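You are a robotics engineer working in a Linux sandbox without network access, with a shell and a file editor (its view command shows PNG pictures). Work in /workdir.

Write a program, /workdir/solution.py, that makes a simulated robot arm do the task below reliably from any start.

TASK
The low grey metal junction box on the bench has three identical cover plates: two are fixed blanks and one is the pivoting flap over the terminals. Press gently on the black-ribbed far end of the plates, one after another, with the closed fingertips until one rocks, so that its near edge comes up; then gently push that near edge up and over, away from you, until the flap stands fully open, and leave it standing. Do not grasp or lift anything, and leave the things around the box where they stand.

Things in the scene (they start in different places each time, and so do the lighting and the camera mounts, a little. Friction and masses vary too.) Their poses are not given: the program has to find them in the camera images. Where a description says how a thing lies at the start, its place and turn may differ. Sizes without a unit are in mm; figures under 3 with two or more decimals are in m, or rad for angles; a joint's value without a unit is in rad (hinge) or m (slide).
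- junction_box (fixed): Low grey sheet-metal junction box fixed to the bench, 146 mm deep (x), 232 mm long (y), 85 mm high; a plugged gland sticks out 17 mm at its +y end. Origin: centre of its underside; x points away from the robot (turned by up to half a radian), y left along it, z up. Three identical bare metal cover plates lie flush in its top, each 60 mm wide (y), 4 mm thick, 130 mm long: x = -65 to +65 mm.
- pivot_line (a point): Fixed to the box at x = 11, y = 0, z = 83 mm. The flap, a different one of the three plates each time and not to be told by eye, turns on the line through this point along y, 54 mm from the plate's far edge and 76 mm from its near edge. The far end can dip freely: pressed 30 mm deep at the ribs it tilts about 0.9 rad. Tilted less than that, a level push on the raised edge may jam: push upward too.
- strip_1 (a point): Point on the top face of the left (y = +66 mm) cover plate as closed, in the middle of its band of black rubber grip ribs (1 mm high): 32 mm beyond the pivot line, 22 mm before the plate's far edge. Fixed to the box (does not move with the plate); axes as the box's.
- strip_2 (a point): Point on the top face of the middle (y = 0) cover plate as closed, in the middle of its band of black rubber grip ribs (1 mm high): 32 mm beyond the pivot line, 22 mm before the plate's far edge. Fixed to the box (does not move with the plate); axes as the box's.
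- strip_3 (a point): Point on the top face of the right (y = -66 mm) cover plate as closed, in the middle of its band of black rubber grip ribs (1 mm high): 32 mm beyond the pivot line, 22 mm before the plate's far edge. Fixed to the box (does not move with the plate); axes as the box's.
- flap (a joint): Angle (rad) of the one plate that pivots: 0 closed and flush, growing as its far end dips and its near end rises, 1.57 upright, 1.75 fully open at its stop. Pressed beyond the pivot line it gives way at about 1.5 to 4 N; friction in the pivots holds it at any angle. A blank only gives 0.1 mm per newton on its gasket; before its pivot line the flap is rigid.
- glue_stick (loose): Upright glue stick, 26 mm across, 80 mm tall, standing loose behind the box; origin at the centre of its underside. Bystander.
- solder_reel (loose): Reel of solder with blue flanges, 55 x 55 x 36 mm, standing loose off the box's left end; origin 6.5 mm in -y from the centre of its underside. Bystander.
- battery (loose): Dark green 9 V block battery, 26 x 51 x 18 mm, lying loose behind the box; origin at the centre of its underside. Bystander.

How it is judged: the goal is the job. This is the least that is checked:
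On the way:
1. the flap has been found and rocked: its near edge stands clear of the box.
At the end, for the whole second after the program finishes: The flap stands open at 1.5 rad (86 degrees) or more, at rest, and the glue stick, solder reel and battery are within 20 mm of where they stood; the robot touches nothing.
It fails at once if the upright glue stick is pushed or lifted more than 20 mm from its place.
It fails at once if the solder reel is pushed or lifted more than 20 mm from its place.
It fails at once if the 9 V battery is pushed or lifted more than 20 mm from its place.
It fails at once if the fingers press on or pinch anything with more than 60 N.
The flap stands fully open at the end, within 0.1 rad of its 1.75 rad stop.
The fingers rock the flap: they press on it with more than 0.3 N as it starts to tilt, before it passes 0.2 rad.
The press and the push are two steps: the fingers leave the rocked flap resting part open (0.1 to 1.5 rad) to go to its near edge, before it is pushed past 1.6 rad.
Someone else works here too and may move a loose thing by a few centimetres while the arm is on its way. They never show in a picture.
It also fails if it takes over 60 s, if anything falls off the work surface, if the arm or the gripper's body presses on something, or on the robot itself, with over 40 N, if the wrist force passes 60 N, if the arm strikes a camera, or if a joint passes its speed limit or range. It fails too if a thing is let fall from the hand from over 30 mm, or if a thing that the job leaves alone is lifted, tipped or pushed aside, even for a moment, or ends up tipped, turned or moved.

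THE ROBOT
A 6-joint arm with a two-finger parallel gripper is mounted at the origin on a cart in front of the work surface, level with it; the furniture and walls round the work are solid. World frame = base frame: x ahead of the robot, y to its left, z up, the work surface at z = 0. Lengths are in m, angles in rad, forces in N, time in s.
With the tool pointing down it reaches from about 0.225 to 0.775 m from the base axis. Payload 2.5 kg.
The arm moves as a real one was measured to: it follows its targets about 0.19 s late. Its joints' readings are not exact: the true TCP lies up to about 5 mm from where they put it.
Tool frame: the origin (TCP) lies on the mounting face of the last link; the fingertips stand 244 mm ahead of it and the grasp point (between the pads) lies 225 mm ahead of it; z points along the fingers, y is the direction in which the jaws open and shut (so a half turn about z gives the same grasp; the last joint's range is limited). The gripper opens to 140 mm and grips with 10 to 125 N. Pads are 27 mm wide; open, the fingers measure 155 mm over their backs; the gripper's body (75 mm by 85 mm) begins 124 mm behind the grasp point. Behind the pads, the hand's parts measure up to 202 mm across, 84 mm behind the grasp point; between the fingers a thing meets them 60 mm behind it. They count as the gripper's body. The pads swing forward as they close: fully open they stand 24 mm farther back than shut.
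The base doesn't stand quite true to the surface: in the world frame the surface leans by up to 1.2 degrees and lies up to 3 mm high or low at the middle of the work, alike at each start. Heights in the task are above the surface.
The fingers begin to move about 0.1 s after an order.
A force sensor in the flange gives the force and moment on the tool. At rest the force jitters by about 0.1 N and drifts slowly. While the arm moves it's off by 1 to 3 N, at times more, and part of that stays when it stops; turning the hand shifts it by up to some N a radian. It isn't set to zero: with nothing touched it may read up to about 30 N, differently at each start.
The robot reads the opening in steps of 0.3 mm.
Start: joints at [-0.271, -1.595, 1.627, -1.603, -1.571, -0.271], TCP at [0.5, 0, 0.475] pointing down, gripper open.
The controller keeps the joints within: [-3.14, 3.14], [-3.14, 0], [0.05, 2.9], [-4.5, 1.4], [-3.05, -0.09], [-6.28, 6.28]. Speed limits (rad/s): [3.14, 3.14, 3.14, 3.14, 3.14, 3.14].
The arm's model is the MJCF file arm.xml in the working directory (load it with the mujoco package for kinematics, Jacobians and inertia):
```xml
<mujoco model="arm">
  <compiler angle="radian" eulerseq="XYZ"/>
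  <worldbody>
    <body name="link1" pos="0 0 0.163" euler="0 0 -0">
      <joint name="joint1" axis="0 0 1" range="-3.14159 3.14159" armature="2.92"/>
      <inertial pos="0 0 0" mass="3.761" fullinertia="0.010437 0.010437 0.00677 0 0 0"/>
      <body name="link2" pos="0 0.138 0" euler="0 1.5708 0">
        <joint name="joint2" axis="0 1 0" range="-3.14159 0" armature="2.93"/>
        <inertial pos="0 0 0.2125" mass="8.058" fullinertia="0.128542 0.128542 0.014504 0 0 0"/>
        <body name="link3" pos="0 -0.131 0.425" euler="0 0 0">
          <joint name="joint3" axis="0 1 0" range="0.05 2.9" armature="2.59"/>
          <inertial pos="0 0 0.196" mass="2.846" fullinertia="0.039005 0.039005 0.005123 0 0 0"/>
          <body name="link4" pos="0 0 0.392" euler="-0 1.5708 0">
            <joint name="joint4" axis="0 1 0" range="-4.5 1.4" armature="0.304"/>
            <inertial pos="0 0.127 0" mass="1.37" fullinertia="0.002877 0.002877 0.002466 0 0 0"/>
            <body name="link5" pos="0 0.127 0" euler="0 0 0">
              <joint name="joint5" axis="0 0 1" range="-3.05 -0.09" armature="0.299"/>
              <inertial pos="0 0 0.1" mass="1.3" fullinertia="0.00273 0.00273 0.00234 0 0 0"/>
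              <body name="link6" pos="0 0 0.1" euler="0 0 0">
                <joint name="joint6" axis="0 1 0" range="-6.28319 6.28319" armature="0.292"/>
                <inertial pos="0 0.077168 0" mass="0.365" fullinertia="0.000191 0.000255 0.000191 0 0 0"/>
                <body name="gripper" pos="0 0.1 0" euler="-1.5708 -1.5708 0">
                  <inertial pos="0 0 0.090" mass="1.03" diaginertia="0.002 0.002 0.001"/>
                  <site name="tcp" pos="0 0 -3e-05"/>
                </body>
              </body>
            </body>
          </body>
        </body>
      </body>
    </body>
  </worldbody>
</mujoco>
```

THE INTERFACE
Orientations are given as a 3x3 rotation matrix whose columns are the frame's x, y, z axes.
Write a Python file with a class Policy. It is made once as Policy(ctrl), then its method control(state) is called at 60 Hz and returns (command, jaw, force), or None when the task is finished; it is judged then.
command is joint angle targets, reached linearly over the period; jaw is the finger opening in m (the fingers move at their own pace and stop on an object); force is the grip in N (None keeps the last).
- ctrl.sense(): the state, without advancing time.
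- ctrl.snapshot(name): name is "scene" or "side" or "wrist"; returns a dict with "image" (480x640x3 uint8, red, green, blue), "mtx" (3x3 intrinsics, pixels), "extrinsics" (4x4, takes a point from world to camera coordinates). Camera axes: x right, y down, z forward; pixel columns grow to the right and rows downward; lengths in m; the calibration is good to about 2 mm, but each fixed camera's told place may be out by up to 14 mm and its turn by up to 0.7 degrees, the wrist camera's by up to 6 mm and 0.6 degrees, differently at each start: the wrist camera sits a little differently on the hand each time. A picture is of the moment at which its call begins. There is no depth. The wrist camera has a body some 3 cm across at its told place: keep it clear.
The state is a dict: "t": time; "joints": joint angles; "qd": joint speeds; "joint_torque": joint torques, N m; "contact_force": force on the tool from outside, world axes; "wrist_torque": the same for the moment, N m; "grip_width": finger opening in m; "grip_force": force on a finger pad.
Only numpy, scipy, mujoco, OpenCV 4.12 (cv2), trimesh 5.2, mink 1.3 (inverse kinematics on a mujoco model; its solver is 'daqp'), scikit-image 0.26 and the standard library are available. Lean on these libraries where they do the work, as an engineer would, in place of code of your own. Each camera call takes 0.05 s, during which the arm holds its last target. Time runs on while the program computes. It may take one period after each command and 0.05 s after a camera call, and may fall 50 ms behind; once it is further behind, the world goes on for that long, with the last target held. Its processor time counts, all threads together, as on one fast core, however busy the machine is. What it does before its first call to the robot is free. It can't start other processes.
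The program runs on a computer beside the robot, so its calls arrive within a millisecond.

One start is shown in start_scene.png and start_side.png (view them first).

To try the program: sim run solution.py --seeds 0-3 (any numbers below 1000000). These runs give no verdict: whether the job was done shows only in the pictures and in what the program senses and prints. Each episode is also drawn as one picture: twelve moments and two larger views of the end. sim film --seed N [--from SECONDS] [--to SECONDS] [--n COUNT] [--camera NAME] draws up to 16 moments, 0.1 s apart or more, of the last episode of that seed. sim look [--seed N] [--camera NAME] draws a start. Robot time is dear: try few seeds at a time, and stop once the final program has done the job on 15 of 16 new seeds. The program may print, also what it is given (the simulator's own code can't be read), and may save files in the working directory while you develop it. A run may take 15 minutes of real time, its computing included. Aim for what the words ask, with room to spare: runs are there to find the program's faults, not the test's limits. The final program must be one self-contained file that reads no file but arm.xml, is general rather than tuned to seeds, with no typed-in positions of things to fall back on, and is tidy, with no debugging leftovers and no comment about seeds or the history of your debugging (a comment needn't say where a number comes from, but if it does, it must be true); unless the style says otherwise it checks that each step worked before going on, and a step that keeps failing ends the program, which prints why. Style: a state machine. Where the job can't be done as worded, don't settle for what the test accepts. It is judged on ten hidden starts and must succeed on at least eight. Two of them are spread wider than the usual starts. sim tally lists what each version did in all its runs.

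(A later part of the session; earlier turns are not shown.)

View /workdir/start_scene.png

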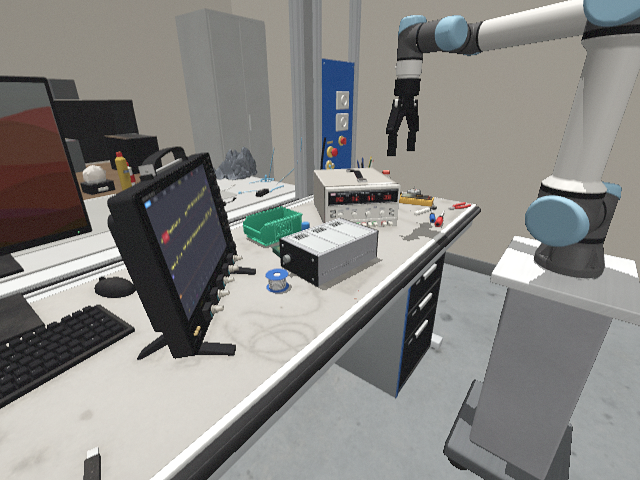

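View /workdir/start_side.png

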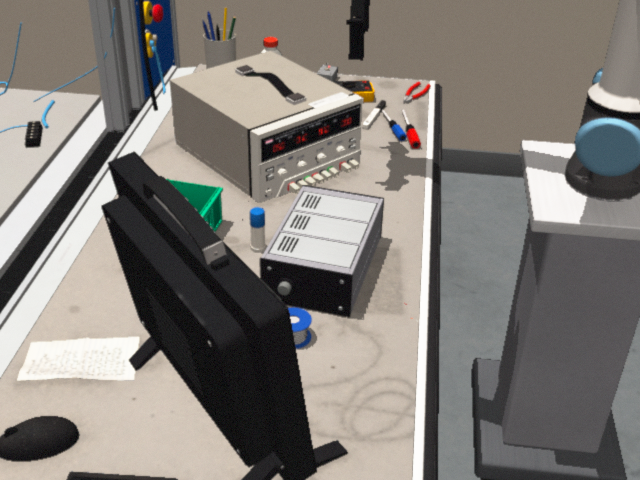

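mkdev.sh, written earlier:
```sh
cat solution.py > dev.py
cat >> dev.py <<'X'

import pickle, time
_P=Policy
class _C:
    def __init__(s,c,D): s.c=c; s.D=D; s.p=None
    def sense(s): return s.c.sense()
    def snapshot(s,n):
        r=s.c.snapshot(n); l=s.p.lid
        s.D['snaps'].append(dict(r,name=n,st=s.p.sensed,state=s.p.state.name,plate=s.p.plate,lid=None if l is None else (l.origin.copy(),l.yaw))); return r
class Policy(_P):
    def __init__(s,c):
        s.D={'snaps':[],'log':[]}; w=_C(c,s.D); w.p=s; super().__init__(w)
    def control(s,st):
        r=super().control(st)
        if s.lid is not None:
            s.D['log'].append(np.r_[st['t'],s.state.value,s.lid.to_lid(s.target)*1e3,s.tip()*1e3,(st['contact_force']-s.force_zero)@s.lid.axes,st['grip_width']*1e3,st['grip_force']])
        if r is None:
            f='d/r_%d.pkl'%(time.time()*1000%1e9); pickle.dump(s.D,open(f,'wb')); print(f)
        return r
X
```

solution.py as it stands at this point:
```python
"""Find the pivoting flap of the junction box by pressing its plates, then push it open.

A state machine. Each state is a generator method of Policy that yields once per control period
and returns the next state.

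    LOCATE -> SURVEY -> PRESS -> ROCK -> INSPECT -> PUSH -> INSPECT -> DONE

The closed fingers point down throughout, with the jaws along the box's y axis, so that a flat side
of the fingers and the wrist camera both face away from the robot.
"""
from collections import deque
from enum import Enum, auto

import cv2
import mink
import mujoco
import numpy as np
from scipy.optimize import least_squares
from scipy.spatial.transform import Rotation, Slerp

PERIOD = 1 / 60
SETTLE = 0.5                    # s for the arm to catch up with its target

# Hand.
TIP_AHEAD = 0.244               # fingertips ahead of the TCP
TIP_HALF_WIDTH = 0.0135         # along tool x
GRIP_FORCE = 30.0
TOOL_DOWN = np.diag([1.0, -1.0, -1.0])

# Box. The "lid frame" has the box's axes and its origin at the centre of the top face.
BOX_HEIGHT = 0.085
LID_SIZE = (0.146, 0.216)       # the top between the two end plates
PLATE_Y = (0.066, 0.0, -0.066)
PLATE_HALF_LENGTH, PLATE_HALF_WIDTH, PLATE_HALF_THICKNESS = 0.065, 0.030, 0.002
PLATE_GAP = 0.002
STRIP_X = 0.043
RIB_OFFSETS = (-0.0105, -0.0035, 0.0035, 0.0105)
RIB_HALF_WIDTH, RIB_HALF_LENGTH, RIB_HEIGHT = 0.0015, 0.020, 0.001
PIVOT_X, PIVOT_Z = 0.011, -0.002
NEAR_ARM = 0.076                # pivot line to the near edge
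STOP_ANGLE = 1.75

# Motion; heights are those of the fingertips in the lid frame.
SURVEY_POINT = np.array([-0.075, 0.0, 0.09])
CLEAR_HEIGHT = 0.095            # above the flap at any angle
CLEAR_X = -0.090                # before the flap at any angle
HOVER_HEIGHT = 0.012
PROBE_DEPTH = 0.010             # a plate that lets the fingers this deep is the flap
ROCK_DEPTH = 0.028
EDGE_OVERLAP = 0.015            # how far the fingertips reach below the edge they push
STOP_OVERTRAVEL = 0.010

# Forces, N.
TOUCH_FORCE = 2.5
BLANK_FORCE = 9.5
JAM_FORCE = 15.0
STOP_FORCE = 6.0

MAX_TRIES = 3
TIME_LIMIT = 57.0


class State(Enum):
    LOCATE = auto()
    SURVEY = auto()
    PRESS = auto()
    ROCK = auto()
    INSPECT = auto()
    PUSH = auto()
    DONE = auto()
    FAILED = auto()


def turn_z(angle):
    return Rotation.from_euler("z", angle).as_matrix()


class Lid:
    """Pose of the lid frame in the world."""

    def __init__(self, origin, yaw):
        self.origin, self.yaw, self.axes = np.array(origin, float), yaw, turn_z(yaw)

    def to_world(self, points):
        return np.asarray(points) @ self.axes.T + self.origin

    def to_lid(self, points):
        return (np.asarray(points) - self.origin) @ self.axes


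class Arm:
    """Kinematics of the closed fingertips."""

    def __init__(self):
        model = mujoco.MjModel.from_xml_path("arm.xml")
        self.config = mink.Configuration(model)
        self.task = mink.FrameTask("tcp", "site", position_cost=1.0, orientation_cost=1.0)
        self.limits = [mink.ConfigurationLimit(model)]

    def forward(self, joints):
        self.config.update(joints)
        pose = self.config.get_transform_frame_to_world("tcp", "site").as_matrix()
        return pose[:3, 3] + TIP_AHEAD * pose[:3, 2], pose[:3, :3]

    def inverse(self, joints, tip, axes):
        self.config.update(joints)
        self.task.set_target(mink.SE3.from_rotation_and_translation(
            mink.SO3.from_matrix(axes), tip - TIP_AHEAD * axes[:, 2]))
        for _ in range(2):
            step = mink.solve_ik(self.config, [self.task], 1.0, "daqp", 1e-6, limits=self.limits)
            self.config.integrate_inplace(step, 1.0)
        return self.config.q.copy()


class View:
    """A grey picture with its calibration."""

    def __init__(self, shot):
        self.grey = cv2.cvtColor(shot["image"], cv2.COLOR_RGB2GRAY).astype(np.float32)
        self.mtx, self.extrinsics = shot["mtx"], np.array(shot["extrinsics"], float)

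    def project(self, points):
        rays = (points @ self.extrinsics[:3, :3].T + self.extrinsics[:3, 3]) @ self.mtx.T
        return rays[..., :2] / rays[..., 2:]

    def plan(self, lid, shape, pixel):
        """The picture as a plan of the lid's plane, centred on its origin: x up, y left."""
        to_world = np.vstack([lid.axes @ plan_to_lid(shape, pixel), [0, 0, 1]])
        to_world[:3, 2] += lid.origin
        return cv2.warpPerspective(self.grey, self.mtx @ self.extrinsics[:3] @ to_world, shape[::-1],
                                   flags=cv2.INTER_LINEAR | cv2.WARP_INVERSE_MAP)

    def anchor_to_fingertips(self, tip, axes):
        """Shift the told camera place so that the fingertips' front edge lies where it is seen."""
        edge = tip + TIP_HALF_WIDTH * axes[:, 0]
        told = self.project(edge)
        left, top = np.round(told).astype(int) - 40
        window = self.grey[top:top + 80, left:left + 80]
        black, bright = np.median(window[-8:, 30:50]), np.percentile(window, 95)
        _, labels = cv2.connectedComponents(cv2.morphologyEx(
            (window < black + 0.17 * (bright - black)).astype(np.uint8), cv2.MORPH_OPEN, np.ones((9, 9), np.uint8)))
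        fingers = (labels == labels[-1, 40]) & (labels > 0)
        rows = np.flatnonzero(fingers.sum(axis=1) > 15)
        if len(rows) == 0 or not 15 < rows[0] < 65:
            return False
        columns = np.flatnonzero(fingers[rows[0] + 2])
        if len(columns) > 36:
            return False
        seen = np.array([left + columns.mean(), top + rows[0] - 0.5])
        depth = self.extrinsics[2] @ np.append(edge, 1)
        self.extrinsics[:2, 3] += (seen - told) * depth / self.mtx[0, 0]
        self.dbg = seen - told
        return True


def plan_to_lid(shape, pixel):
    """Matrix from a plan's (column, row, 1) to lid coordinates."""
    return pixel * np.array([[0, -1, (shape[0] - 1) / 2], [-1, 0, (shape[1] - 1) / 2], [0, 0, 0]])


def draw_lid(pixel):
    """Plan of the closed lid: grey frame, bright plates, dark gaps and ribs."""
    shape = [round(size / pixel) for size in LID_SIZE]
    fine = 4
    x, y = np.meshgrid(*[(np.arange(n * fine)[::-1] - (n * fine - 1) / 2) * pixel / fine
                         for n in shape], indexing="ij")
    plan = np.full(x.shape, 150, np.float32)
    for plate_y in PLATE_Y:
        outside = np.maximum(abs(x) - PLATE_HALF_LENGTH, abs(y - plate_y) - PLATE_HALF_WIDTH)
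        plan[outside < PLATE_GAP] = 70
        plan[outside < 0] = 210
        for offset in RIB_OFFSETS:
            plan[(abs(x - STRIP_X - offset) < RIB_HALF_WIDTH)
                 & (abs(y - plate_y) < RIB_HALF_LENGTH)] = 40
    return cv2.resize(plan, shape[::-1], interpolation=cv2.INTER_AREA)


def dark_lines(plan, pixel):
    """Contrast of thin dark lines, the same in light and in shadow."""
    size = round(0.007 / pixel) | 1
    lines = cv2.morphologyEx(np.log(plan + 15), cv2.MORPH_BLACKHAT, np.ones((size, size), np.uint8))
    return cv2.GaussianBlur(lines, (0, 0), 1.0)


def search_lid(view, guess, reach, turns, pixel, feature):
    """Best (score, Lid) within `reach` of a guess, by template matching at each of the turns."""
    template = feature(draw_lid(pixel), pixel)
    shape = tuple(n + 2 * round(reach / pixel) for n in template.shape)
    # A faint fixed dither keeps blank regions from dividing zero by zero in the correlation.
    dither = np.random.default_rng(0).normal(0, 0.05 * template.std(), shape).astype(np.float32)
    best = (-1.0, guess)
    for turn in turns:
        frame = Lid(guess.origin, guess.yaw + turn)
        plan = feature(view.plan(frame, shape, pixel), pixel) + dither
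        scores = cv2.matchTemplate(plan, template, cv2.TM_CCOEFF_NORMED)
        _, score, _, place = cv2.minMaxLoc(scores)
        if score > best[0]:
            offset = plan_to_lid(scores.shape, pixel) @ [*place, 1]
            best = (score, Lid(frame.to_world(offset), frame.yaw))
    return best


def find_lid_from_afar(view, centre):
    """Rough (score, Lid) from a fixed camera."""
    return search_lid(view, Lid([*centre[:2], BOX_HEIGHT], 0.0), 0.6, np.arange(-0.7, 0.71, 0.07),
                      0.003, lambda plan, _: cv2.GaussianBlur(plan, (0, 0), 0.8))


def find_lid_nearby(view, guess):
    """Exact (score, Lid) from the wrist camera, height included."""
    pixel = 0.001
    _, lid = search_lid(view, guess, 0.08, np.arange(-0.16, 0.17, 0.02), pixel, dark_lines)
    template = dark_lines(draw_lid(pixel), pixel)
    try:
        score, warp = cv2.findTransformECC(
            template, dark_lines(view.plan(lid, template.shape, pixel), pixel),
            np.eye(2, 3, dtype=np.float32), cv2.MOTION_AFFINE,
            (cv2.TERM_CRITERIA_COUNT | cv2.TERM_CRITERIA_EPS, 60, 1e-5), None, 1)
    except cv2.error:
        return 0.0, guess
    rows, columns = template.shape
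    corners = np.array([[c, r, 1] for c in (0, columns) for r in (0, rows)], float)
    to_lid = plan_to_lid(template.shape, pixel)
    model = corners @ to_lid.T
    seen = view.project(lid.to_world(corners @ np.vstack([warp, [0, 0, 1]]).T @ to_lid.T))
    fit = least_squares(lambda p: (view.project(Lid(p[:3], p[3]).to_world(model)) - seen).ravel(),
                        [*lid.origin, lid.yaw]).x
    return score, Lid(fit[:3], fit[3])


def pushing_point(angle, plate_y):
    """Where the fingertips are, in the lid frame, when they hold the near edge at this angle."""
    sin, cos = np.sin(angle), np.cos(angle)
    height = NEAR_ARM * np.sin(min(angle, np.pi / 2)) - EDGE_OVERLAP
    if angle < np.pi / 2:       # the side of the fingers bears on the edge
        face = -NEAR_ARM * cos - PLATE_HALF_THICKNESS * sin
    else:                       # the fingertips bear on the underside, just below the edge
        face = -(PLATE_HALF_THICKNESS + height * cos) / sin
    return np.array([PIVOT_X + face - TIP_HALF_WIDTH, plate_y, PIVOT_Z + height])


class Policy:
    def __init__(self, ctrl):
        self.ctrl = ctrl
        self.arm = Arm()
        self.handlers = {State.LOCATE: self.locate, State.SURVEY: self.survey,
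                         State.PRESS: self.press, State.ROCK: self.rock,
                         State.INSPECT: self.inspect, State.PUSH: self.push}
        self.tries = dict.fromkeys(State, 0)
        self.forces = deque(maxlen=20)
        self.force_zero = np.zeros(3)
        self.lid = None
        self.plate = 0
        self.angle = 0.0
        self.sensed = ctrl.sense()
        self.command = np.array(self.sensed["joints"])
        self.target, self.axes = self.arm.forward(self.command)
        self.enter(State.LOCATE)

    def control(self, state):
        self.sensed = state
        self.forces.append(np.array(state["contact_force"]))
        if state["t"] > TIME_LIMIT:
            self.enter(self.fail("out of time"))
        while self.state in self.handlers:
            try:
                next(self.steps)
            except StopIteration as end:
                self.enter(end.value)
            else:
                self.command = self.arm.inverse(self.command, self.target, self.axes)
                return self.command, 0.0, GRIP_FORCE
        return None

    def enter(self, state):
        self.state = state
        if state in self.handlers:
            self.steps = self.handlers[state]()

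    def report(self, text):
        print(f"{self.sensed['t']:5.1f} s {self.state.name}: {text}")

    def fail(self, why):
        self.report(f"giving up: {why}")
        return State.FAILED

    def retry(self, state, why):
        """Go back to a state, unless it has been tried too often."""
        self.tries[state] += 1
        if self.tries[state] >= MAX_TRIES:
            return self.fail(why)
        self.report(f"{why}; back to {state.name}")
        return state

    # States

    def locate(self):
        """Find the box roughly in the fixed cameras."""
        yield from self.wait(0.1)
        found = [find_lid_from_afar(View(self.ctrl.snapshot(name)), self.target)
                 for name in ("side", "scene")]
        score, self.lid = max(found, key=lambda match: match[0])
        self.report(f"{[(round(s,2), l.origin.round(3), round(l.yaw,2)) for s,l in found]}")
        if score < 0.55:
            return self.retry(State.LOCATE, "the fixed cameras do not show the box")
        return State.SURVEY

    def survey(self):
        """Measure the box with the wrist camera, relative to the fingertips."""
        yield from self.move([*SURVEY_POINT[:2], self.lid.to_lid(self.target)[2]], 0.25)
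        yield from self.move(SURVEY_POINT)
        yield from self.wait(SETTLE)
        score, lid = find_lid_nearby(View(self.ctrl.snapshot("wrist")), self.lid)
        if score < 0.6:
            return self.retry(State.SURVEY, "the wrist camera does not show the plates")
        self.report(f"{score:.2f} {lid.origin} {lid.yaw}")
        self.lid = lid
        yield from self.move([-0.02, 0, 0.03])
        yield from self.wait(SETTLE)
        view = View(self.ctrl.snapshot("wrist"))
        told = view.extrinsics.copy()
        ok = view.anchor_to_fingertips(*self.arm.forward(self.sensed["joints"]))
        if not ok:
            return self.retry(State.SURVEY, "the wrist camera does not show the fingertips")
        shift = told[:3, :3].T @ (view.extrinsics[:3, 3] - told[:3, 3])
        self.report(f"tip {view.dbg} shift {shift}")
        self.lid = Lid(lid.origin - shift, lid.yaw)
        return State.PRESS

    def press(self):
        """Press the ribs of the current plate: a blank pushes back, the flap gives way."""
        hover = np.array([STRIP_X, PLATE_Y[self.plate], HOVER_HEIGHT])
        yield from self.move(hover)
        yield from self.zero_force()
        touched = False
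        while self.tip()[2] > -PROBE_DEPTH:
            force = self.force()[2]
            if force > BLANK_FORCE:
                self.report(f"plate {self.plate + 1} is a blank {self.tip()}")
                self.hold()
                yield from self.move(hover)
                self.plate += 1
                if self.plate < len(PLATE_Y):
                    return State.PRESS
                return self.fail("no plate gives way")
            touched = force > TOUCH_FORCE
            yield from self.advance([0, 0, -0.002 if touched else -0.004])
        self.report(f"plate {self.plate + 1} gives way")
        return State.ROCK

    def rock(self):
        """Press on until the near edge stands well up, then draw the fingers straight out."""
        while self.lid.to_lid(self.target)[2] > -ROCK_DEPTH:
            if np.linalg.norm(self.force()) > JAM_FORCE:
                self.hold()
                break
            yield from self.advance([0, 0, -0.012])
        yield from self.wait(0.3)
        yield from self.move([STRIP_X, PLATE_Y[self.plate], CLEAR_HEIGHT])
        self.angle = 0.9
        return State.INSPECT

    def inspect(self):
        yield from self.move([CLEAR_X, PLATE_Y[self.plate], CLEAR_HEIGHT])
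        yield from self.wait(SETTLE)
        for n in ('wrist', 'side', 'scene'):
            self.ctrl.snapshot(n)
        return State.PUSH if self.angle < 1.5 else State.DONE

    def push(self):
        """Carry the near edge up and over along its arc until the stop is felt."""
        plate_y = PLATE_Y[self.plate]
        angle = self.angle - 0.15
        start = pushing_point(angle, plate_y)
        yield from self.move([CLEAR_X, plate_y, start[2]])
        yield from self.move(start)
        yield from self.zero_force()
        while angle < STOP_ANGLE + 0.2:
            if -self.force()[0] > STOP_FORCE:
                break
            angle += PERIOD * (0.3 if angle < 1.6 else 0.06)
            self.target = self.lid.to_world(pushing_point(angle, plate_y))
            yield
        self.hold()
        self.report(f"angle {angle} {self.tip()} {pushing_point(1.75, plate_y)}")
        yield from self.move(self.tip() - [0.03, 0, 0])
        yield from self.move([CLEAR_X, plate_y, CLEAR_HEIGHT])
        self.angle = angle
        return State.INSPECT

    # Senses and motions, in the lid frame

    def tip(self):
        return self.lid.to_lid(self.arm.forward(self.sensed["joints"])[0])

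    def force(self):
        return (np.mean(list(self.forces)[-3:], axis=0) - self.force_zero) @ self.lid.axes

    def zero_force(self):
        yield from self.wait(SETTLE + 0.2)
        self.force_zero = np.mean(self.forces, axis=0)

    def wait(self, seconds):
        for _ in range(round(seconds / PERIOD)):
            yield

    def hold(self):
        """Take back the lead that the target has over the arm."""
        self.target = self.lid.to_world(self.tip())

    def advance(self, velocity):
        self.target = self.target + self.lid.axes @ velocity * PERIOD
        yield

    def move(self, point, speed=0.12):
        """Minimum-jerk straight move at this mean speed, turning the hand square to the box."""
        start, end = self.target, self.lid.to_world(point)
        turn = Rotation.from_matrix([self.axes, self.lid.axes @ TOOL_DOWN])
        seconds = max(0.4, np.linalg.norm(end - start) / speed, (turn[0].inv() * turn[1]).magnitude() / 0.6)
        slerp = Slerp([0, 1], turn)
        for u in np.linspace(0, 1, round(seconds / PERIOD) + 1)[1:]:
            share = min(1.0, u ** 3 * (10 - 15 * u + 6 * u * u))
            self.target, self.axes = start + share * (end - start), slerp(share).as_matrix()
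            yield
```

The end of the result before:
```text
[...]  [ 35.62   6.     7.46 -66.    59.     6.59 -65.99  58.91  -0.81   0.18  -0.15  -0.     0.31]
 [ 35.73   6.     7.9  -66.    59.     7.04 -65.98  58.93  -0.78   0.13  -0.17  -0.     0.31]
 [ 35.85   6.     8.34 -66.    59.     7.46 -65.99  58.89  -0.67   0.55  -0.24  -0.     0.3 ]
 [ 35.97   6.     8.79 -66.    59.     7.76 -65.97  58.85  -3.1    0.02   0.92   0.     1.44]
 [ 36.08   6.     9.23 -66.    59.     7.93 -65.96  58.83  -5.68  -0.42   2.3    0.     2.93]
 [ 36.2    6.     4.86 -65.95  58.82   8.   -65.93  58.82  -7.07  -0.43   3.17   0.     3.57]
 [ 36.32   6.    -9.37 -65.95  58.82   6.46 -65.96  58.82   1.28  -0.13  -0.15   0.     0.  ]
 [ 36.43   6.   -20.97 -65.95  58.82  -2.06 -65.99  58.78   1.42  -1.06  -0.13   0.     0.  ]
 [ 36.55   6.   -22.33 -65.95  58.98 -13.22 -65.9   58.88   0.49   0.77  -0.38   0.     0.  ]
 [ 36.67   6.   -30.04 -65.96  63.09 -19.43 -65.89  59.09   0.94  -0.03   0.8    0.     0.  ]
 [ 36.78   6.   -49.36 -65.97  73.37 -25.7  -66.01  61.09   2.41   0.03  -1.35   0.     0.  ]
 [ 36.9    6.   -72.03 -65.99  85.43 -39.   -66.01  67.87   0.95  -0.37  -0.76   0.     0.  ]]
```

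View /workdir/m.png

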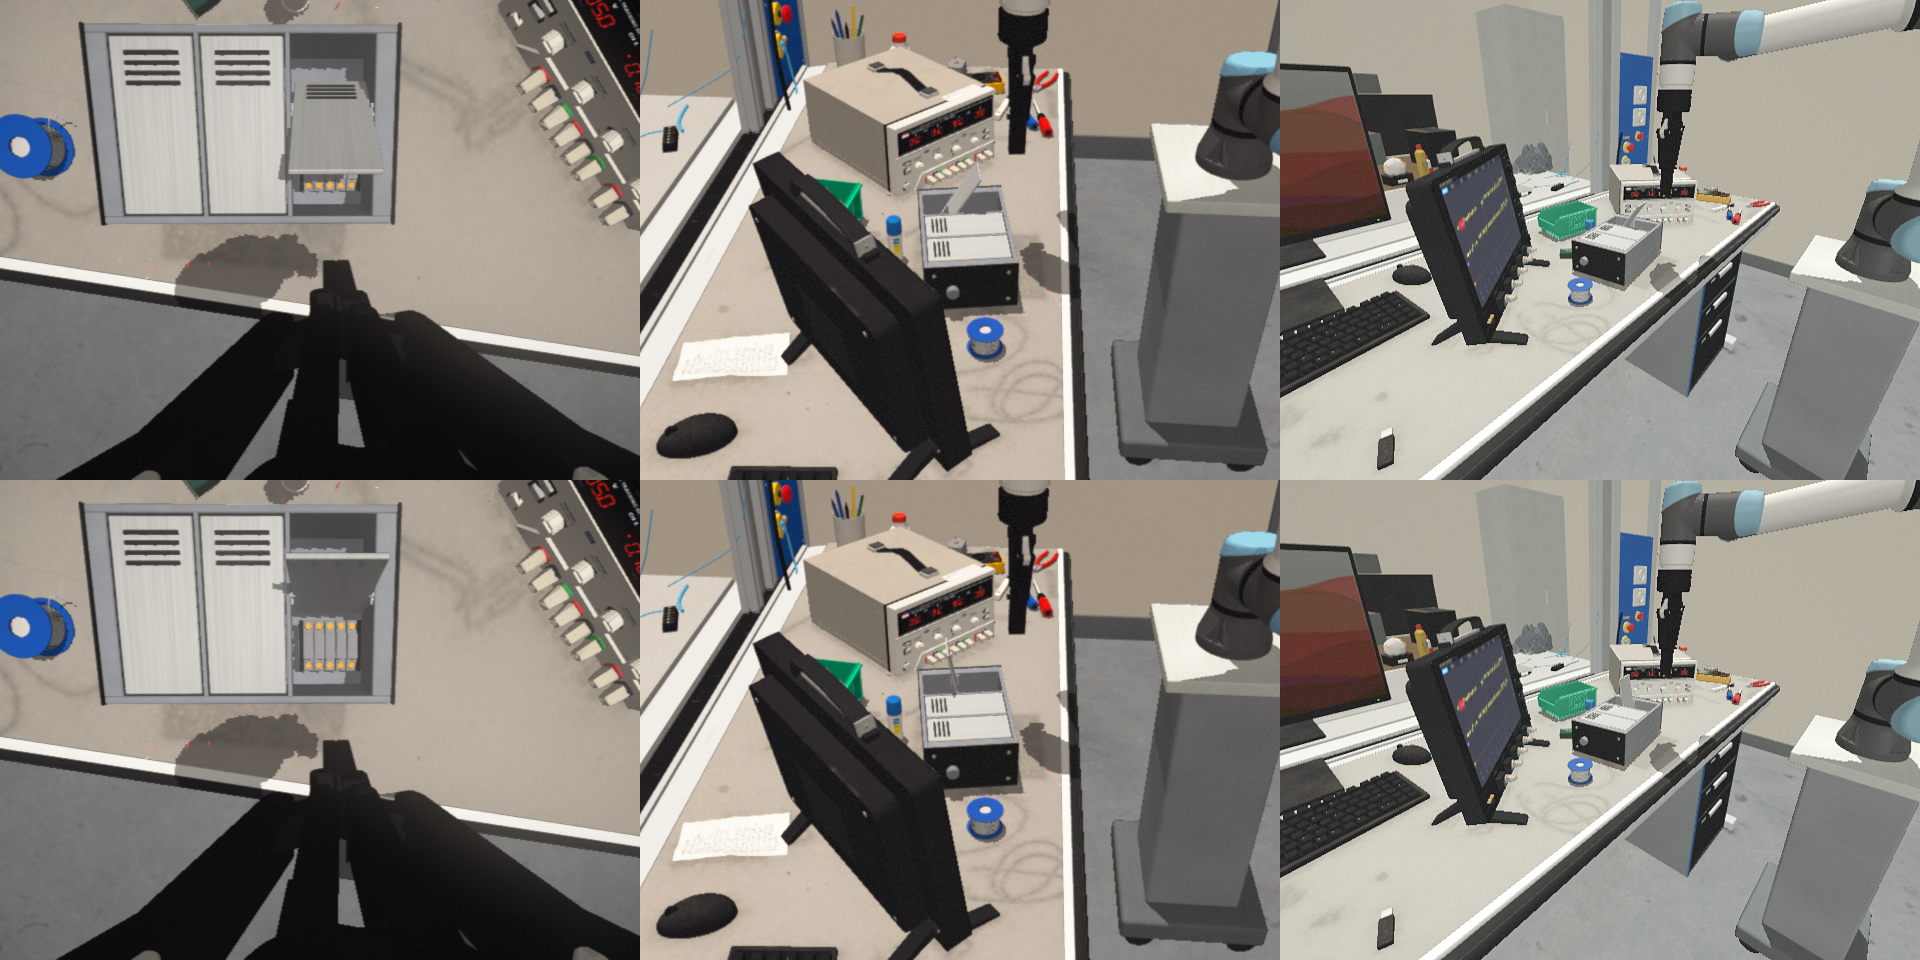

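```bash
cd /workdir; python3 - <<'E'
s=open('solution.py').read()
a=s.index("def pushing_point")
s=s[:a]+'''def measure_flap(view, lid, plate_y):
    """(contrast, angle) of the raised flap whose near edge and sides best fit the picture."""
    picture = cv2.GaussianBlur(np.log(view.grey + 15), (0, 0), 0.7)

    def flap_points(angles, along, across, out):
        """Pixels of flap points given from the pivot: towards the near edge, left, out of the top."""
        sin, cos = np.sin(angles)[:, None], np.cos(angles)[:, None]
        return view.project(lid.to_world(np.stack(np.broadcast_arrays(
            PIVOT_X - along * cos + out * sin, plate_y + across, PIVOT_Z + along * sin + out * cos), -1)))

    def step_across(pixels, side):
        ahead, behind = (cv2.remap(picture, (pixels + shift).astype(np.float32), None, cv2.INTER_LINEAR)
                         for shift in (side, -side))
        return ahead - behind

    angles = np.arange(0.55, 1.95, 0.005)
    across = np.linspace(-PLATE_HALF_WIDTH, PLATE_HALF_WIDTH, 40)
    contrast = np.zeros(len(angles))
    for out in (PLATE_HALF_THICKNESS, -PLATE_HALF_THICKNESS):
        steps = step_across(flap_points(angles, NEAR_ARM, across, out), np.array([0, 1.5]))
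        contrast += np.sqrt(abs(steps)).mean(axis=1) ** 2
    return contrast, angles


'''+s[a:]
open('solution.py','w').write(s)
E
cat > fl.py <<'E'
import pickle,glob,sys
from solution import *
for f in sys.argv[1:]:
    D=pickle.load(open(f,'rb')); S=[s for s in D['snaps'] if s['name']=='wrist']
    _,lid=find_lid_nearby(View(S[0]),Lid(*S[0]['lid']))
    for s in S:
        if s['state']!='INSPECT': continue
        c,a=measure_flap(View(s),lid,PLATE_Y[s['plate']])
        pk=[i for i in range(len(c)) if c[i]==c[max(0,i-8):i+9].max()]; pk.sort(key=lambda i:-c[i])
        print(f,[(round(float(a[i]),2),round(float(c[i]),2)) for i in pk[:5]])
E
python3 fl.py d/r_215212250.pkl
cat > lk.py <<'E'
import pickle,glob,subprocess,re
from solution import *
d=pickle.load(open(sorted(glob.glob('d/s_*'))[0],'rb')); ims=[]
for seed in range(100,124):
    o=[]
    for n in ('side','scene'):
        p=subprocess.run(f'sim look --seed {seed} --camera {n}',shell=True,capture_output=True,text=True).stdout.split()[-1]
        im=cv2.imread(p); v=View(dict(d[n],image=im[...,::-1].copy()))
        sc,l=find_lid_from_afar(v,[.5,0]); o.append((round(sc,2),l.origin[:2].round(3).tolist(),round(float(l.yaw),2)))
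        if n=='side':
            cv2.polylines(im,[v.project(l.to_world([[.073,.108,0],[.073,-.108,0],[-.073,-.108,0],[-.073,.108,0]])).astype(np.int32)],True,(0,0,255)); ims.append(im[100:400,170:490])
    print(seed,o)
cv2.imwrite('m.png',np.vstack([np.hstack(ims[i:i+6]) for i in range(0,24,6)]))
E
python3 lk.py
```

View /workdir/m.png

```text
d/r_215212250.pkl [(1.04, 0.49), (0.99, 0.39), (0.62, 0.31), (1.63, 0.24), (1.68, 0.2)]
d/r_215212250.pkl [(1.77, 0.75), (1.72, 0.55), (0.61, 0.31), (0.82, 0.18), (1.3, 0.16)]
100 [(0.86, [0.48, 0.313], -0.56), (0.66, [0.5, 0.311], -0.56)]
101 [(0.73, [0.479, 0.341], -0.07), (0.74, [0.435, 0.291], -0.14)]
102 [(0.86, [0.491, 0.342], 0.07), (0.7, [0.47, 0.321], 0.0)]
103 [(0.86, [0.51, 0.371], -0.14), (0.66, [0.471, 0.333], -0.28)]
104 [(0.83, [0.447, 0.324], -0.28), (0.58, [0.409, 0.381], -0.35)]
105 [(0.79, [0.506, 0.405], -0.14), (0.7, [0.48, 0.366], -0.21)]
106 [(0.83, [0.419, 0.382], -0.21), (0.7, [0.426, 0.38], -0.14)]
107 [(0.86, [0.451, 0.316], 0.42), (0.65, [0.452, 0.324], 0.35)]
108 [(0.86, [0.457, 0.322], -0.49), (0.69, [0.449, 0.326], -0.56)]
109 [(0.89, [0.489, 0.301], -0.35), (0.63, [0.427, 0.338], -0.42)]
110 [(0.71, [0.447, 0.303], -0.28), (0.63, [0.426, 0.274], -0.28)]
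111 [(0.81, [0.429, 0.29], 0.14), (0.5, [-0.025, -0.47], -0.28)]
112 [(0.88, [0.454, 0.398], -0.42), (0.69, [0.405, 0.377], -0.49)]
113 [(0.85, [0.422, 0.357], 0.0), (0.59, [0.38, 0.363], 0.0)]
114 [(0.83, [0.482, 0.37], -0.28), (0.76, [0.465, 0.364], -0.42)]
115 [(0.81, [0.473, 0.296], 0.14), (0.58, [0.407, 0.303], 0.0)]
116 [(0.84, [0.537, 0.304], 0.28), (0.68, [0.524, 0.319], 0.28)]
117 [(0.53, [0.989, -0.509], 0.21), (0.52, [0.676, 0.019], 0.7)]
118 [(0.81, [0.435, 0.399], -0.07), (0.63, [0.392, 0.426], -0.07)]
119 [(0.82, [0.455, 0.367], -0.14), (0.6, [0.376, 0.37], -0.21)]
120 [(0.9, [0.508, 0.34], 0.28), (0.55, [0.468, 0.383], 0.21)]
121 [(0.77, [0.442, 0.278], -0.14), (0.6, [0.387, 0.26], -0.21)]
122 [(0.81, [0.431, 0.283], 0.21), (0.55, [0.385, 0.344], 0.14)]
123 [(0.72, [0.425, 0.344], 0.07), (0.61, [0.396, 0.372], 0.07)]
```

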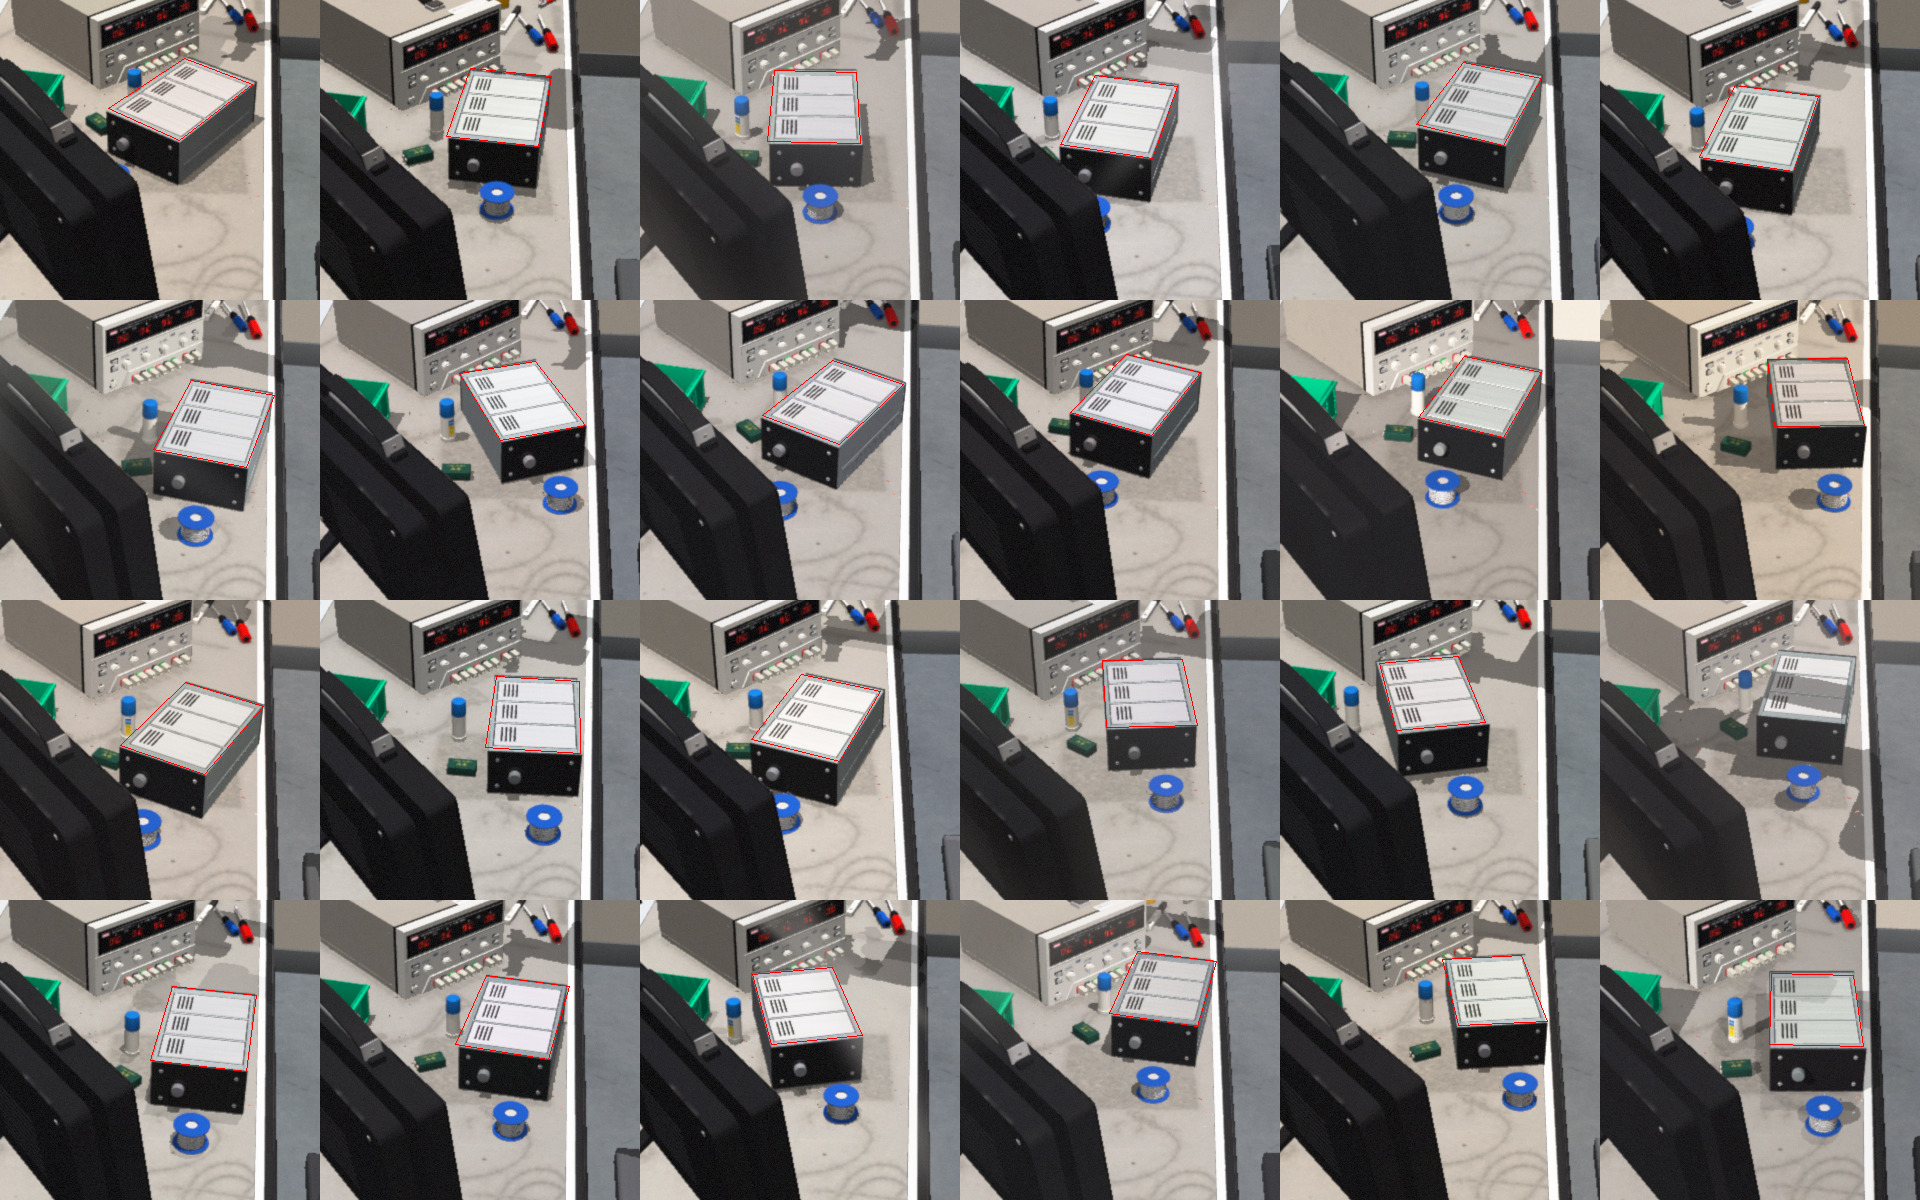

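```bash
cd /workdir; cat > lk2.py <<'E'
import pickle,glob,time
from solution import *
d=pickle.load(open(sorted(glob.glob('d/s_*'))[0],'rb'))
def mk(size,sig):
    def f(plan,pixel):
        return cv2.GaussianBlur(cv2.morphologyEx(np.log(plan+15),cv2.MORPH_BLACKHAT,np.ones((size,size),np.uint8)),(0,0),sig)
    return f
for px,size,sig in [(.003,3,1),(.003,5,1),(.002,5,1),(.002,5,2),(.002,7,1.5)]:
  for j,n in enumerate(('side','scene')):
    T=[];F=[];t=time.time()
    for k in range(24):
        v=View(dict(d[n],image=cv2.imread(f'pics/look_{13+2*k+j}.png')[...,::-1].copy()))
        tr=np.arange(-.7,.71,.07)
        sc,l=search_lid(v,Lid([.5,0,.085],0),.6,tr,px,mk(size,sig)); ok=np.linalg.norm(l.origin[:2]-[.46,.34])<.14
        T.append(sc if ok else -sc)
        if ok:
            c=v.project(l.to_world([[.08,.12,0],[.08,-.12,0],[-.08,-.12,0],[-.08,.12,0]])).astype(np.int32); cv2.fillPoly(v.grey,[c],150)
            F.append(search_lid(v,Lid([.5,0,.085],0),.6,tr,px,mk(size,sig))[0])
    print(px,size,sig,n,np.sort(T)[[0,1,2,3,12]].round(2),'false',round(max(F),2),round((time.time()-t)/48,2))
E
python3 lk2.py
```

```text
0.003 3 1 side [0.49 0.49 0.5  0.5  0.6 ] false 0.45 0.13
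0.003 3 1 scene [-0.46 -0.45 -0.45 -0.45 -0.43] false 0.45 0.09
0.003 5 1 side [0.46 0.5  0.51 0.53 0.69] false 0.47 0.13
0.003 5 1 scene [-0.49 -0.48 -0.48 -0.47 -0.45] false 0.48 0.08
0.002 5 1 side [0.66 0.68 0.71 0.72 0.81] false 0.53 0.34
0.002 5 1 scene [-0.49 -0.49 -0.48 -0.47 -0.45] false 0.47 0.27
0.002 5 2 side [0.77 0.79 0.79 0.8  0.88] false 0.69 0.38
0.002 5 2 scene [-0.67 -0.66 -0.66 -0.66 -0.63] false 0.64 0.25
0.002 7 1.5 side [0.65 0.7  0.71 0.75 0.87] false 0.64 0.36
0.002 7 1.5 scene [-0.62 -0.61 -0.61 -0.6  -0.59] false 0.61 0.19
```

```bash
cd /workdir; python3 - <<'E'
s=open('solution.py').read()
def cut(a,b,new):
    global s
    i=s.index(a); j=s.index(b,i); s=s[:i]+new+s[j:]
def rep(a,b):
    global s
    assert s.count(a)==1,a
    s=s.replace(a,b)
rep("    LOCATE -> SURVEY -> PRESS -> ROCK -> INSPECT -> PUSH -> INSPECT -> DONE\n",
"""    LOCATE -> SURVEY -> ANCHOR -> PRESS (plate by plate) -> ROCK -> CHECK_ROCKED
           -> PUSH -> CHECK_OPEN -> DONE

A step that did not work is tried again; one that keeps failing ends in FAILED, with the reason printed.
""")
rep("# Hand.\n","# Arm and hand.\nREACH = (0.225, 0.775)\n")
cut("# Motion; heights","def turn_z",'''# Fingertip places and travels in the lid frame.
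SURVEY_POINT = (-0.075, 0.0, 0.09)      # the wrist camera sees the whole lid
ANCHOR_POINT = (-0.02, 0.0, 0.03)       # the fingertips show against the bright middle plate
CLEAR_HEIGHT = 0.095            # above the flap at any angle
CLEAR_X = -0.090                # before the flap at any angle
HOVER_SEEN, HOVER_FELT = 0.013, 0.007   # above the lid, before and after its height has been felt
GIVE_DEPTH = 0.004              # a plate that sinks this far after the touch is the flap
ROCK_DEPTH = 0.027
EDGE_OVERLAP = 0.015            # how far the fingertips reach below the edge they push

# Flap angles.
ROCKED_RANGE = (0.7, 1.35)
STOP_SEARCH = 0.17              # the stop is expected within this much of STOP_ANGLE, by the arm's reckoning
OPEN_TOLERANCE = 0.07

# Forces, N.
PAD_TOUCH = 0.3
BLANK_FORCES = (11.0, 15.0)     # first and second round; the flap is levered by the fingertips' near edge
JAM_FORCE = 16.0
STOP_FORCE = 6.0
CRASH_FORCE = 30.0

MAX_TRIES = 3
TIME_LIMIT = 58.0


class State(Enum):
    LOCATE = auto()
    SURVEY = auto()
    ANCHOR = auto()
    PRESS = auto()
    ROCK = auto()
    CHECK_ROCKED = auto()
    PUSH = auto()
    CHECK_OPEN = auto()
    DONE = auto()
    FAILED = auto()


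''')
cut("    def anchor_to_fingertips","def plan_to_lid",'''
def camera_error(view, tip, axes):
    """How far the wrist camera misplaces things near the fingertips, or None if they do not show."""
    edge = tip + TIP_HALF_WIDTH * axes[:, 0]
    told = view.project(edge)
    left, top = np.round(told).astype(int) - 40
    window = view.grey[top:top + 80, left:left + 80]
    black, bright = np.median(window[-8:, 30:50]), np.percentile(window, 95)
    dark = (window < black + 0.17 * (bright - black)).astype(np.uint8)
    _, labels = cv2.connectedComponents(cv2.morphologyEx(dark, cv2.MORPH_OPEN, np.ones((9, 9), np.uint8)))
    fingers = (labels == labels[-1, 40]) & (labels > 0)
    rows = np.flatnonzero(fingers.sum(axis=1) > 15)
    if len(rows) == 0 or not 15 < rows[0] < 70:
        return None
    columns = np.flatnonzero(fingers[rows[0] + 2])
    if not 15 < len(columns) < 36:
        return None
    seen = np.array([left + columns.mean(), top + rows[0] - 0.5])
    depth = view.extrinsics[2] @ np.append(edge, 1)
    return (seen - told) * depth / view.mtx[0, 0] @ view.extrinsics[:2, :3]


''')
rep("size = round(0.007 / pixel) | 1","size = max(5, round(0.007 / pixel) | 1)")
rep("def search_lid(",'''def brightness(plan, _pixel):
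    """Smoothed grey levels, for a camera too coarse to show the lines."""
    return cv2.GaussianBlur(plan, (0, 0), 1.2)


def search_lid(''')
cut("def find_lid_from_afar","def find_lid_nearby",'''def find_lid_from_afar(view, feature):
    """Rough (score, Lid) from a fixed camera, anywhere in the workspace ahead of the robot."""
    middle = Lid([np.mean(REACH), 0, BOX_HEIGHT], 0.0)
    return search_lid(view, middle, 0.6, np.arange(-0.77, 0.78, 0.07), 0.002, feature)


''')
cut("def measure_flap","def pushing_point",'''def measure_flap(view, lid, plate_y, lowest, highest):
    """(contrast, angle) at which the flap's near edge best lies along an edge in the wrist picture."""
    picture = cv2.GaussianBlur(np.log(view.grey + 15), (0, 0), 0.7)
    angles = np.arange(lowest, highest, 0.005)
    sin, cos = np.sin(angles)[:, None], np.cos(angles)[:, None]
    across = plate_y + np.linspace(-PLATE_HALF_WIDTH, PLATE_HALF_WIDTH, 40)
    contrast = np.zeros(len(angles))
    for face in (PLATE_HALF_THICKNESS, -PLATE_HALF_THICKNESS):
        edge = np.broadcast_arrays(PIVOT_X - NEAR_ARM * cos + face * sin, across,
                                   PIVOT_Z + NEAR_ARM * sin + face * cos)
        pixels = view.project(lid.to_world(np.stack(edge, axis=-1)))
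        above, below = (cv2.remap(picture, (pixels + [0, rows]).astype(np.float32), None, cv2.INTER_LINEAR)
                        for rows in (-1.5, 1.5))
        # The square root favours an edge over the full width to a strong but short one.
        contrast += np.sqrt(abs(above - below)).mean(axis=1) ** 2
    return contrast.max(), angles[contrast.argmax()]


''')
cut("        self.handlers = {","    def enter",'''        self.handlers = {State.LOCATE: self.locate, State.SURVEY: self.survey,
                         State.ANCHOR: self.anchor, State.PRESS: self.press, State.ROCK: self.rock,
                         State.CHECK_ROCKED: self.check_rocked, State.PUSH: self.push,
                         State.CHECK_OPEN: self.check_open}
        self.retries = dict.fromkeys(State, 0)
        self.lid = None             # where the fingertips find the lid
        self.seen_lid = None        # where the wrist camera sees it
        self.hover = HOVER_SEEN
        self.presses = 0            # presses that met a blank
        self.angle = 0.0
        self.sensed = ctrl.sense()
        self.forces = deque(maxlen=20)
        self.force_zero = np.array(self.sensed["contact_force"])
        self.command = np.array(self.sensed["joints"])
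        self.target, self.axes = self.arm.forward(self.command)
        self.enter(State.LOCATE)

    def control(self, state):
        self.sensed = state
        self.forces.append(np.array(state["contact_force"]))
        if state["t"] > TIME_LIMIT:
            self.enter(self.fail("out of time"))
        elif np.linalg.norm(self.forces[-1] - self.force_zero) > CRASH_FORCE:
            self.enter(self.fail("the hand has run into something"))
        while self.state in self.handlers:
            try:
                next(self.steps)
            except StopIteration as end:
                self.enter(end.value)
            else:
                self.command = self.arm.inverse(self.command, self.target, self.axes)
                return self.command, 0.0, GRIP_FORCE
        return None

''')
s=s.replace("self.tries[","self.retries[")
cut("    def locate(self)","    def tip(self)",'''    def locate(self):
        """Find the box roughly in a fixed camera; a retry asks the other one."""
        yield from self.wait(0.1)
        name, feature = [("side", dark_lines), ("scene", brightness)][self.retries[State.LOCATE] % 2]
        score, lid = find_lid_from_afar(View(self.ctrl.snapshot(name)), feature)
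        if score < 0.55 or not REACH[0] < np.linalg.norm(lid.origin[:2]) < REACH[1]:
            return self.retry(State.LOCATE, f"the {name} camera shows no box within reach")
        self.lid = lid
        self.report(f"box seen by the {name} camera (match {score:.2f})")
        return State.SURVEY

    def survey(self):
        """Measure the box from above with the wrist camera."""
        yield from self.move([*SURVEY_POINT[:2], self.lid.to_lid(self.target)[2]], speed=0.25)
        yield from self.move(SURVEY_POINT)
        yield from self.wait(SETTLE)
        score, lid = find_lid_nearby(View(self.ctrl.snapshot("wrist")), self.lid)
        if score < 0.6 or abs(lid.origin[2] - BOX_HEIGHT) > 0.02:
            return self.retry(State.LOCATE, "the wrist camera does not show the plates")
        self.lid = self.seen_lid = lid
        self.report(f"lid at {lid.origin.round(3)}, turned {lid.yaw:.2f} rad (match {score:.2f})")
        return State.ANCHOR

    def anchor(self):
        """Take out the wrist camera's mounting error by looking at the fingertips."""
        yield from self.move(np.add(ANCHOR_POINT, [0.01 * self.retries[State.ANCHOR], 0, 0]))
        yield from self.wait(SETTLE)
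        error = camera_error(View(self.ctrl.snapshot("wrist")), *self.arm.forward(self.sensed["joints"]))
        if error is None:
            return self.retry(State.ANCHOR, "the wrist camera does not show the closed fingertips")
        self.lid = Lid(self.seen_lid.origin - error, self.seen_lid.yaw)
        self.report(f"camera error {(1000 * error).round(1)} mm")
        return State.PRESS

    def press(self):
        """Press the ribs of the next plate: a blank pushes back, the flap gives way."""
        lap, plate = divmod(self.presses, len(PLATE_Y))
        if lap == len(BLANK_FORCES):
            return self.fail("no plate gives way")
        yield from self.move([STRIP_X, self.plate_y, self.hover])
        yield from self.zero_force()
        touched = False
        while self.force()[2] < BLANK_FORCES[lap]:
            height = self.tip()[2]
            if touched and height < RIB_HEIGHT - GIVE_DEPTH:
                self.report(f"plate {plate + 1} gives way")
                return State.ROCK
            if not touched and self.sensed["grip_force"] > PAD_TOUCH:
                touched, self.hover = True, HOVER_FELT
                self.lid = Lid(self.lid.to_world([0, 0, height - RIB_HEIGHT]), self.lid.yaw)
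            elif height < -HOVER_SEEN:
                yield from self.move([STRIP_X, self.plate_y, CLEAR_HEIGHT])
                return self.retry(State.SURVEY, f"the fingertips did not meet plate {plate + 1}")
            yield from self.descend(0.0025 if touched else 0.004)
        self.report(f"plate {plate + 1} is a blank")
        self.hold()
        yield from self.move([STRIP_X, self.plate_y, self.hover])
        self.presses += 1
        return State.PRESS

    def rock(self):
        """Press on until the near edge stands well up, then draw the fingers straight out."""
        if self.tip()[2] > self.hover:
            yield from self.move([STRIP_X, self.plate_y, CLEAR_HEIGHT])
            yield from self.move([STRIP_X, self.plate_y, self.hover])
            yield from self.zero_force()
        while self.lid.to_lid(self.target)[2] > -ROCK_DEPTH:
            if np.linalg.norm(self.force()) > JAM_FORCE:
                self.report(f"the plate resists {-1000 * self.tip()[2]:.0f} mm deep")
                self.hold()
                break
            yield from self.descend(0.010)
        yield from self.wait(0.3)
        yield from self.move([STRIP_X, self.plate_y, CLEAR_HEIGHT])
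        return State.CHECK_ROCKED

    def check_rocked(self):
        """See that the flap rests part open."""
        if not (yield from self.look_at_flap(*ROCKED_RANGE)):
            return self.retry(State.ROCK, "the flap's near edge has not come up")
        self.report(f"the flap rests at {self.angle:.2f} rad")
        return State.PUSH

    def push(self):
        """Carry the near edge up and over along its arc until the stop is felt."""
        angle = min(self.angle, 1.0) - 0.2
        start = pushing_point(angle, self.plate_y)
        yield from self.move([CLEAR_X, self.plate_y, start[2]])
        yield from self.move(start)
        yield from self.zero_force()
        while angle < STOP_ANGLE + STOP_SEARCH:
            near_stop = angle > STOP_ANGLE - STOP_SEARCH
            if -self.force()[0] > (STOP_FORCE if near_stop else JAM_FORCE):
                self.report("the flap is at its stop" if near_stop else "the flap jams")
                break
            angle += PERIOD * (0.07 if near_stop else 0.3)
            self.target = self.lid.to_world(pushing_point(angle, self.plate_y))
            yield
        self.hold()
        yield from self.move([CLEAR_X, self.plate_y, self.tip()[2]])
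        return State.CHECK_OPEN

    def check_open(self):
        """See that the flap stands at its stop with the fingers well clear."""
        if not (yield from self.look_at_flap(ROCKED_RANGE[0], STOP_ANGLE + STOP_SEARCH)):
            return self.retry(State.ROCK, "the flap is no longer raised")
        if abs(self.angle - STOP_ANGLE) > OPEN_TOLERANCE:
            return self.retry(State.PUSH, f"the flap stands at {self.angle:.2f} rad, not at its stop")
        self.report(f"the flap stands open at {self.angle:.2f} rad")
        return State.DONE

    # Senses and motions, in the lid frame

    @property
    def plate_y(self):
        return PLATE_Y[self.presses % len(PLATE_Y)]

    def look_at_flap(self, lowest, highest):
        """Stand clear and measure the flap's angle; return whether its near edge shows."""
        yield from self.move([CLEAR_X, self.plate_y, CLEAR_HEIGHT])
        yield from self.wait(SETTLE)
        view = View(self.ctrl.snapshot("wrist"))
        contrast, self.angle = measure_flap(view, self.seen_lid, self.plate_y, lowest, highest)
        return contrast > 0.15

''')
rep('''    def advance(self, velocity):
        self.target = self.target + self.lid.axes @ velocity * PERIOD
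''','''    def descend(self, speed):
        self.target = self.target - [0, 0, speed * PERIOD]
''')
open('solution.py','w').write(s)
E
sed -i 's/plate=s.p.plate,/plate=s.p.presses%3,/' mkdev.sh; sh mkdev.sh; sim run dev.py --seeds 0,100,117,107,112 || sim run dev.py --seeds 0
```

```text
seed 0: ran (25.8 s, 0.43 s of it while the program computed)
  peaks (forces smoothed over 0.04 s; joint_speed as a share of its limit): {'wrist_N': 7.61, 'joint_speed': 0.3}
  printed:
      0.1 s LOCATE: box seen by the side camera (match 0.67)
      2.7 s SURVEY: lid at [0.461 0.253 0.082], turned -0.05 rad (match 0.91)
      4.2 s ANCHOR: camera error [-3.5 -1.5  0.8] mm
     10.4 s PRESS: plate 1 gives way
     15.7 s CHECK_ROCKED: the flap rests at 1.00 rad
     22.8 s PUSH: the flap is at its stop
     24.4 s CHECK_OPEN: the flap stands open at 1.77 rad
    d/r_215627974.pkl
seed 100: ran (26.21 s, 0.46 s of it while the program computed)
  peaks (forces smoothed over 0.04 s; joint_speed as a share of its limit): {'wrist_N': 7.2, 'joint_speed': 0.47}
  printed:
      0.1 s LOCATE: box seen by the side camera (match 0.85)
      3.0 s SURVEY: lid at [0.495 0.326 0.082], turned -0.56 rad (match 0.93)
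      4.4 s ANCHOR: camera error [-3.   1.7  0.8] mm
     10.8 s PRESS: plate 1 gives way
     16.1 s CHECK_ROCKED: the flap rests at 0.98 rad
     23.2 s PUSH: the flap is at its stop
     24.9 s CHECK_OPEN: the flap stands open at 1.75 rad
    d/r_215630933.pkl
seed 117: ran (29.34 s, 0.39 s of it while the program computed)
  peaks (forces smoothed over 0.04 s; joint_speed as a share of its limit): {'wrist_N': 12.43, 'joint_speed': 0.32}
  printed:
      0.1 s LOCATE: box seen by the side camera (match 0.61)
      2.7 s SURVEY: lid at [0.457 0.235 0.076], turned -0.11 rad (match 0.93)
      4.2 s ANCHOR: camera error [ 3.7 -0.9 -0.8] mm
      8.6 s PRESS: plate 1 is a blank
     13.7 s PRESS: plate 2 gives way
     18.9 s CHECK_ROCKED: the flap rests at 1.04 rad
     26.3 s PUSH: the flap is at its stop
     28.0 s CHECK_OPEN: the flap stands open at 1.77 rad
    d/r_215632409.pkl
seed 107: ran (29.03 s, 0.42 s of it while the program computed)
  peaks (forces smoothed over 0.04 s; joint_speed as a share of its limit): {'wrist_N': 12.3, 'joint_speed': 0.29}
  printed:
      0.1 s LOCATE: box seen by the side camera (match 0.89)
      2.7 s SURVEY: lid at [0.48  0.308 0.079], turned 0.40 rad (match 0.91)
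      4.0 s ANCHOR: camera error [ 1.4 -0.8 -0.2] mm
      8.6 s PRESS: plate 1 is a blank
     13.8 s PRESS: plate 2 gives way
     19.0 s CHECK_ROCKED: the flap rests at 1.00 rad
     26.0 s PUSH: the flap is at its stop
     27.7 s CHECK_OPEN: the flap stands open at 1.75 rad
    d/r_215631723.pkl
seed 112: ran (34.57 s, 0.27 s of it while the program computed)
  peaks (forces smoothed over 0.04 s; joint_speed as a share of its limit): {'wrist_N': 11.98, 'joint_speed': 0.45}
  printed:
      0.1 s LOCATE: box seen by the side camera (match 0.85)
      2.9 s SURVEY: lid at [0.467 0.369 0.084], turned -0.40 rad (match 0.93)
      4.2 s ANCHOR: camera error [-1.1 -3.7 -0.1] mm
     10.2 s PRESS: plate 1 is a blank
     14.3 s PRESS: plate 2 is a blank
     19.2 s PRESS: plate 3 gives way
     24.5 s CHECK_ROCKED: the flap rests at 0.99 rad
     31.5 s PUSH: the flap is at its stop
     33.2 s CHECK_OPEN: the flap stands open at 1.76 rad
    d/r_215658525.pkl
seed 0 drawn, picture: /workdir/pics/film_11_0.png
seed 100 drawn, picture: /workdir/pics/film_11_100.png
seed 107 drawn, picture: /workdir/pics/film_11_107.png
seed 112 drawn, picture: /workdir/pics/film_11_112.png
seed 117 drawn, picture: /workdir/pics/film_11_117.png
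5 run
```

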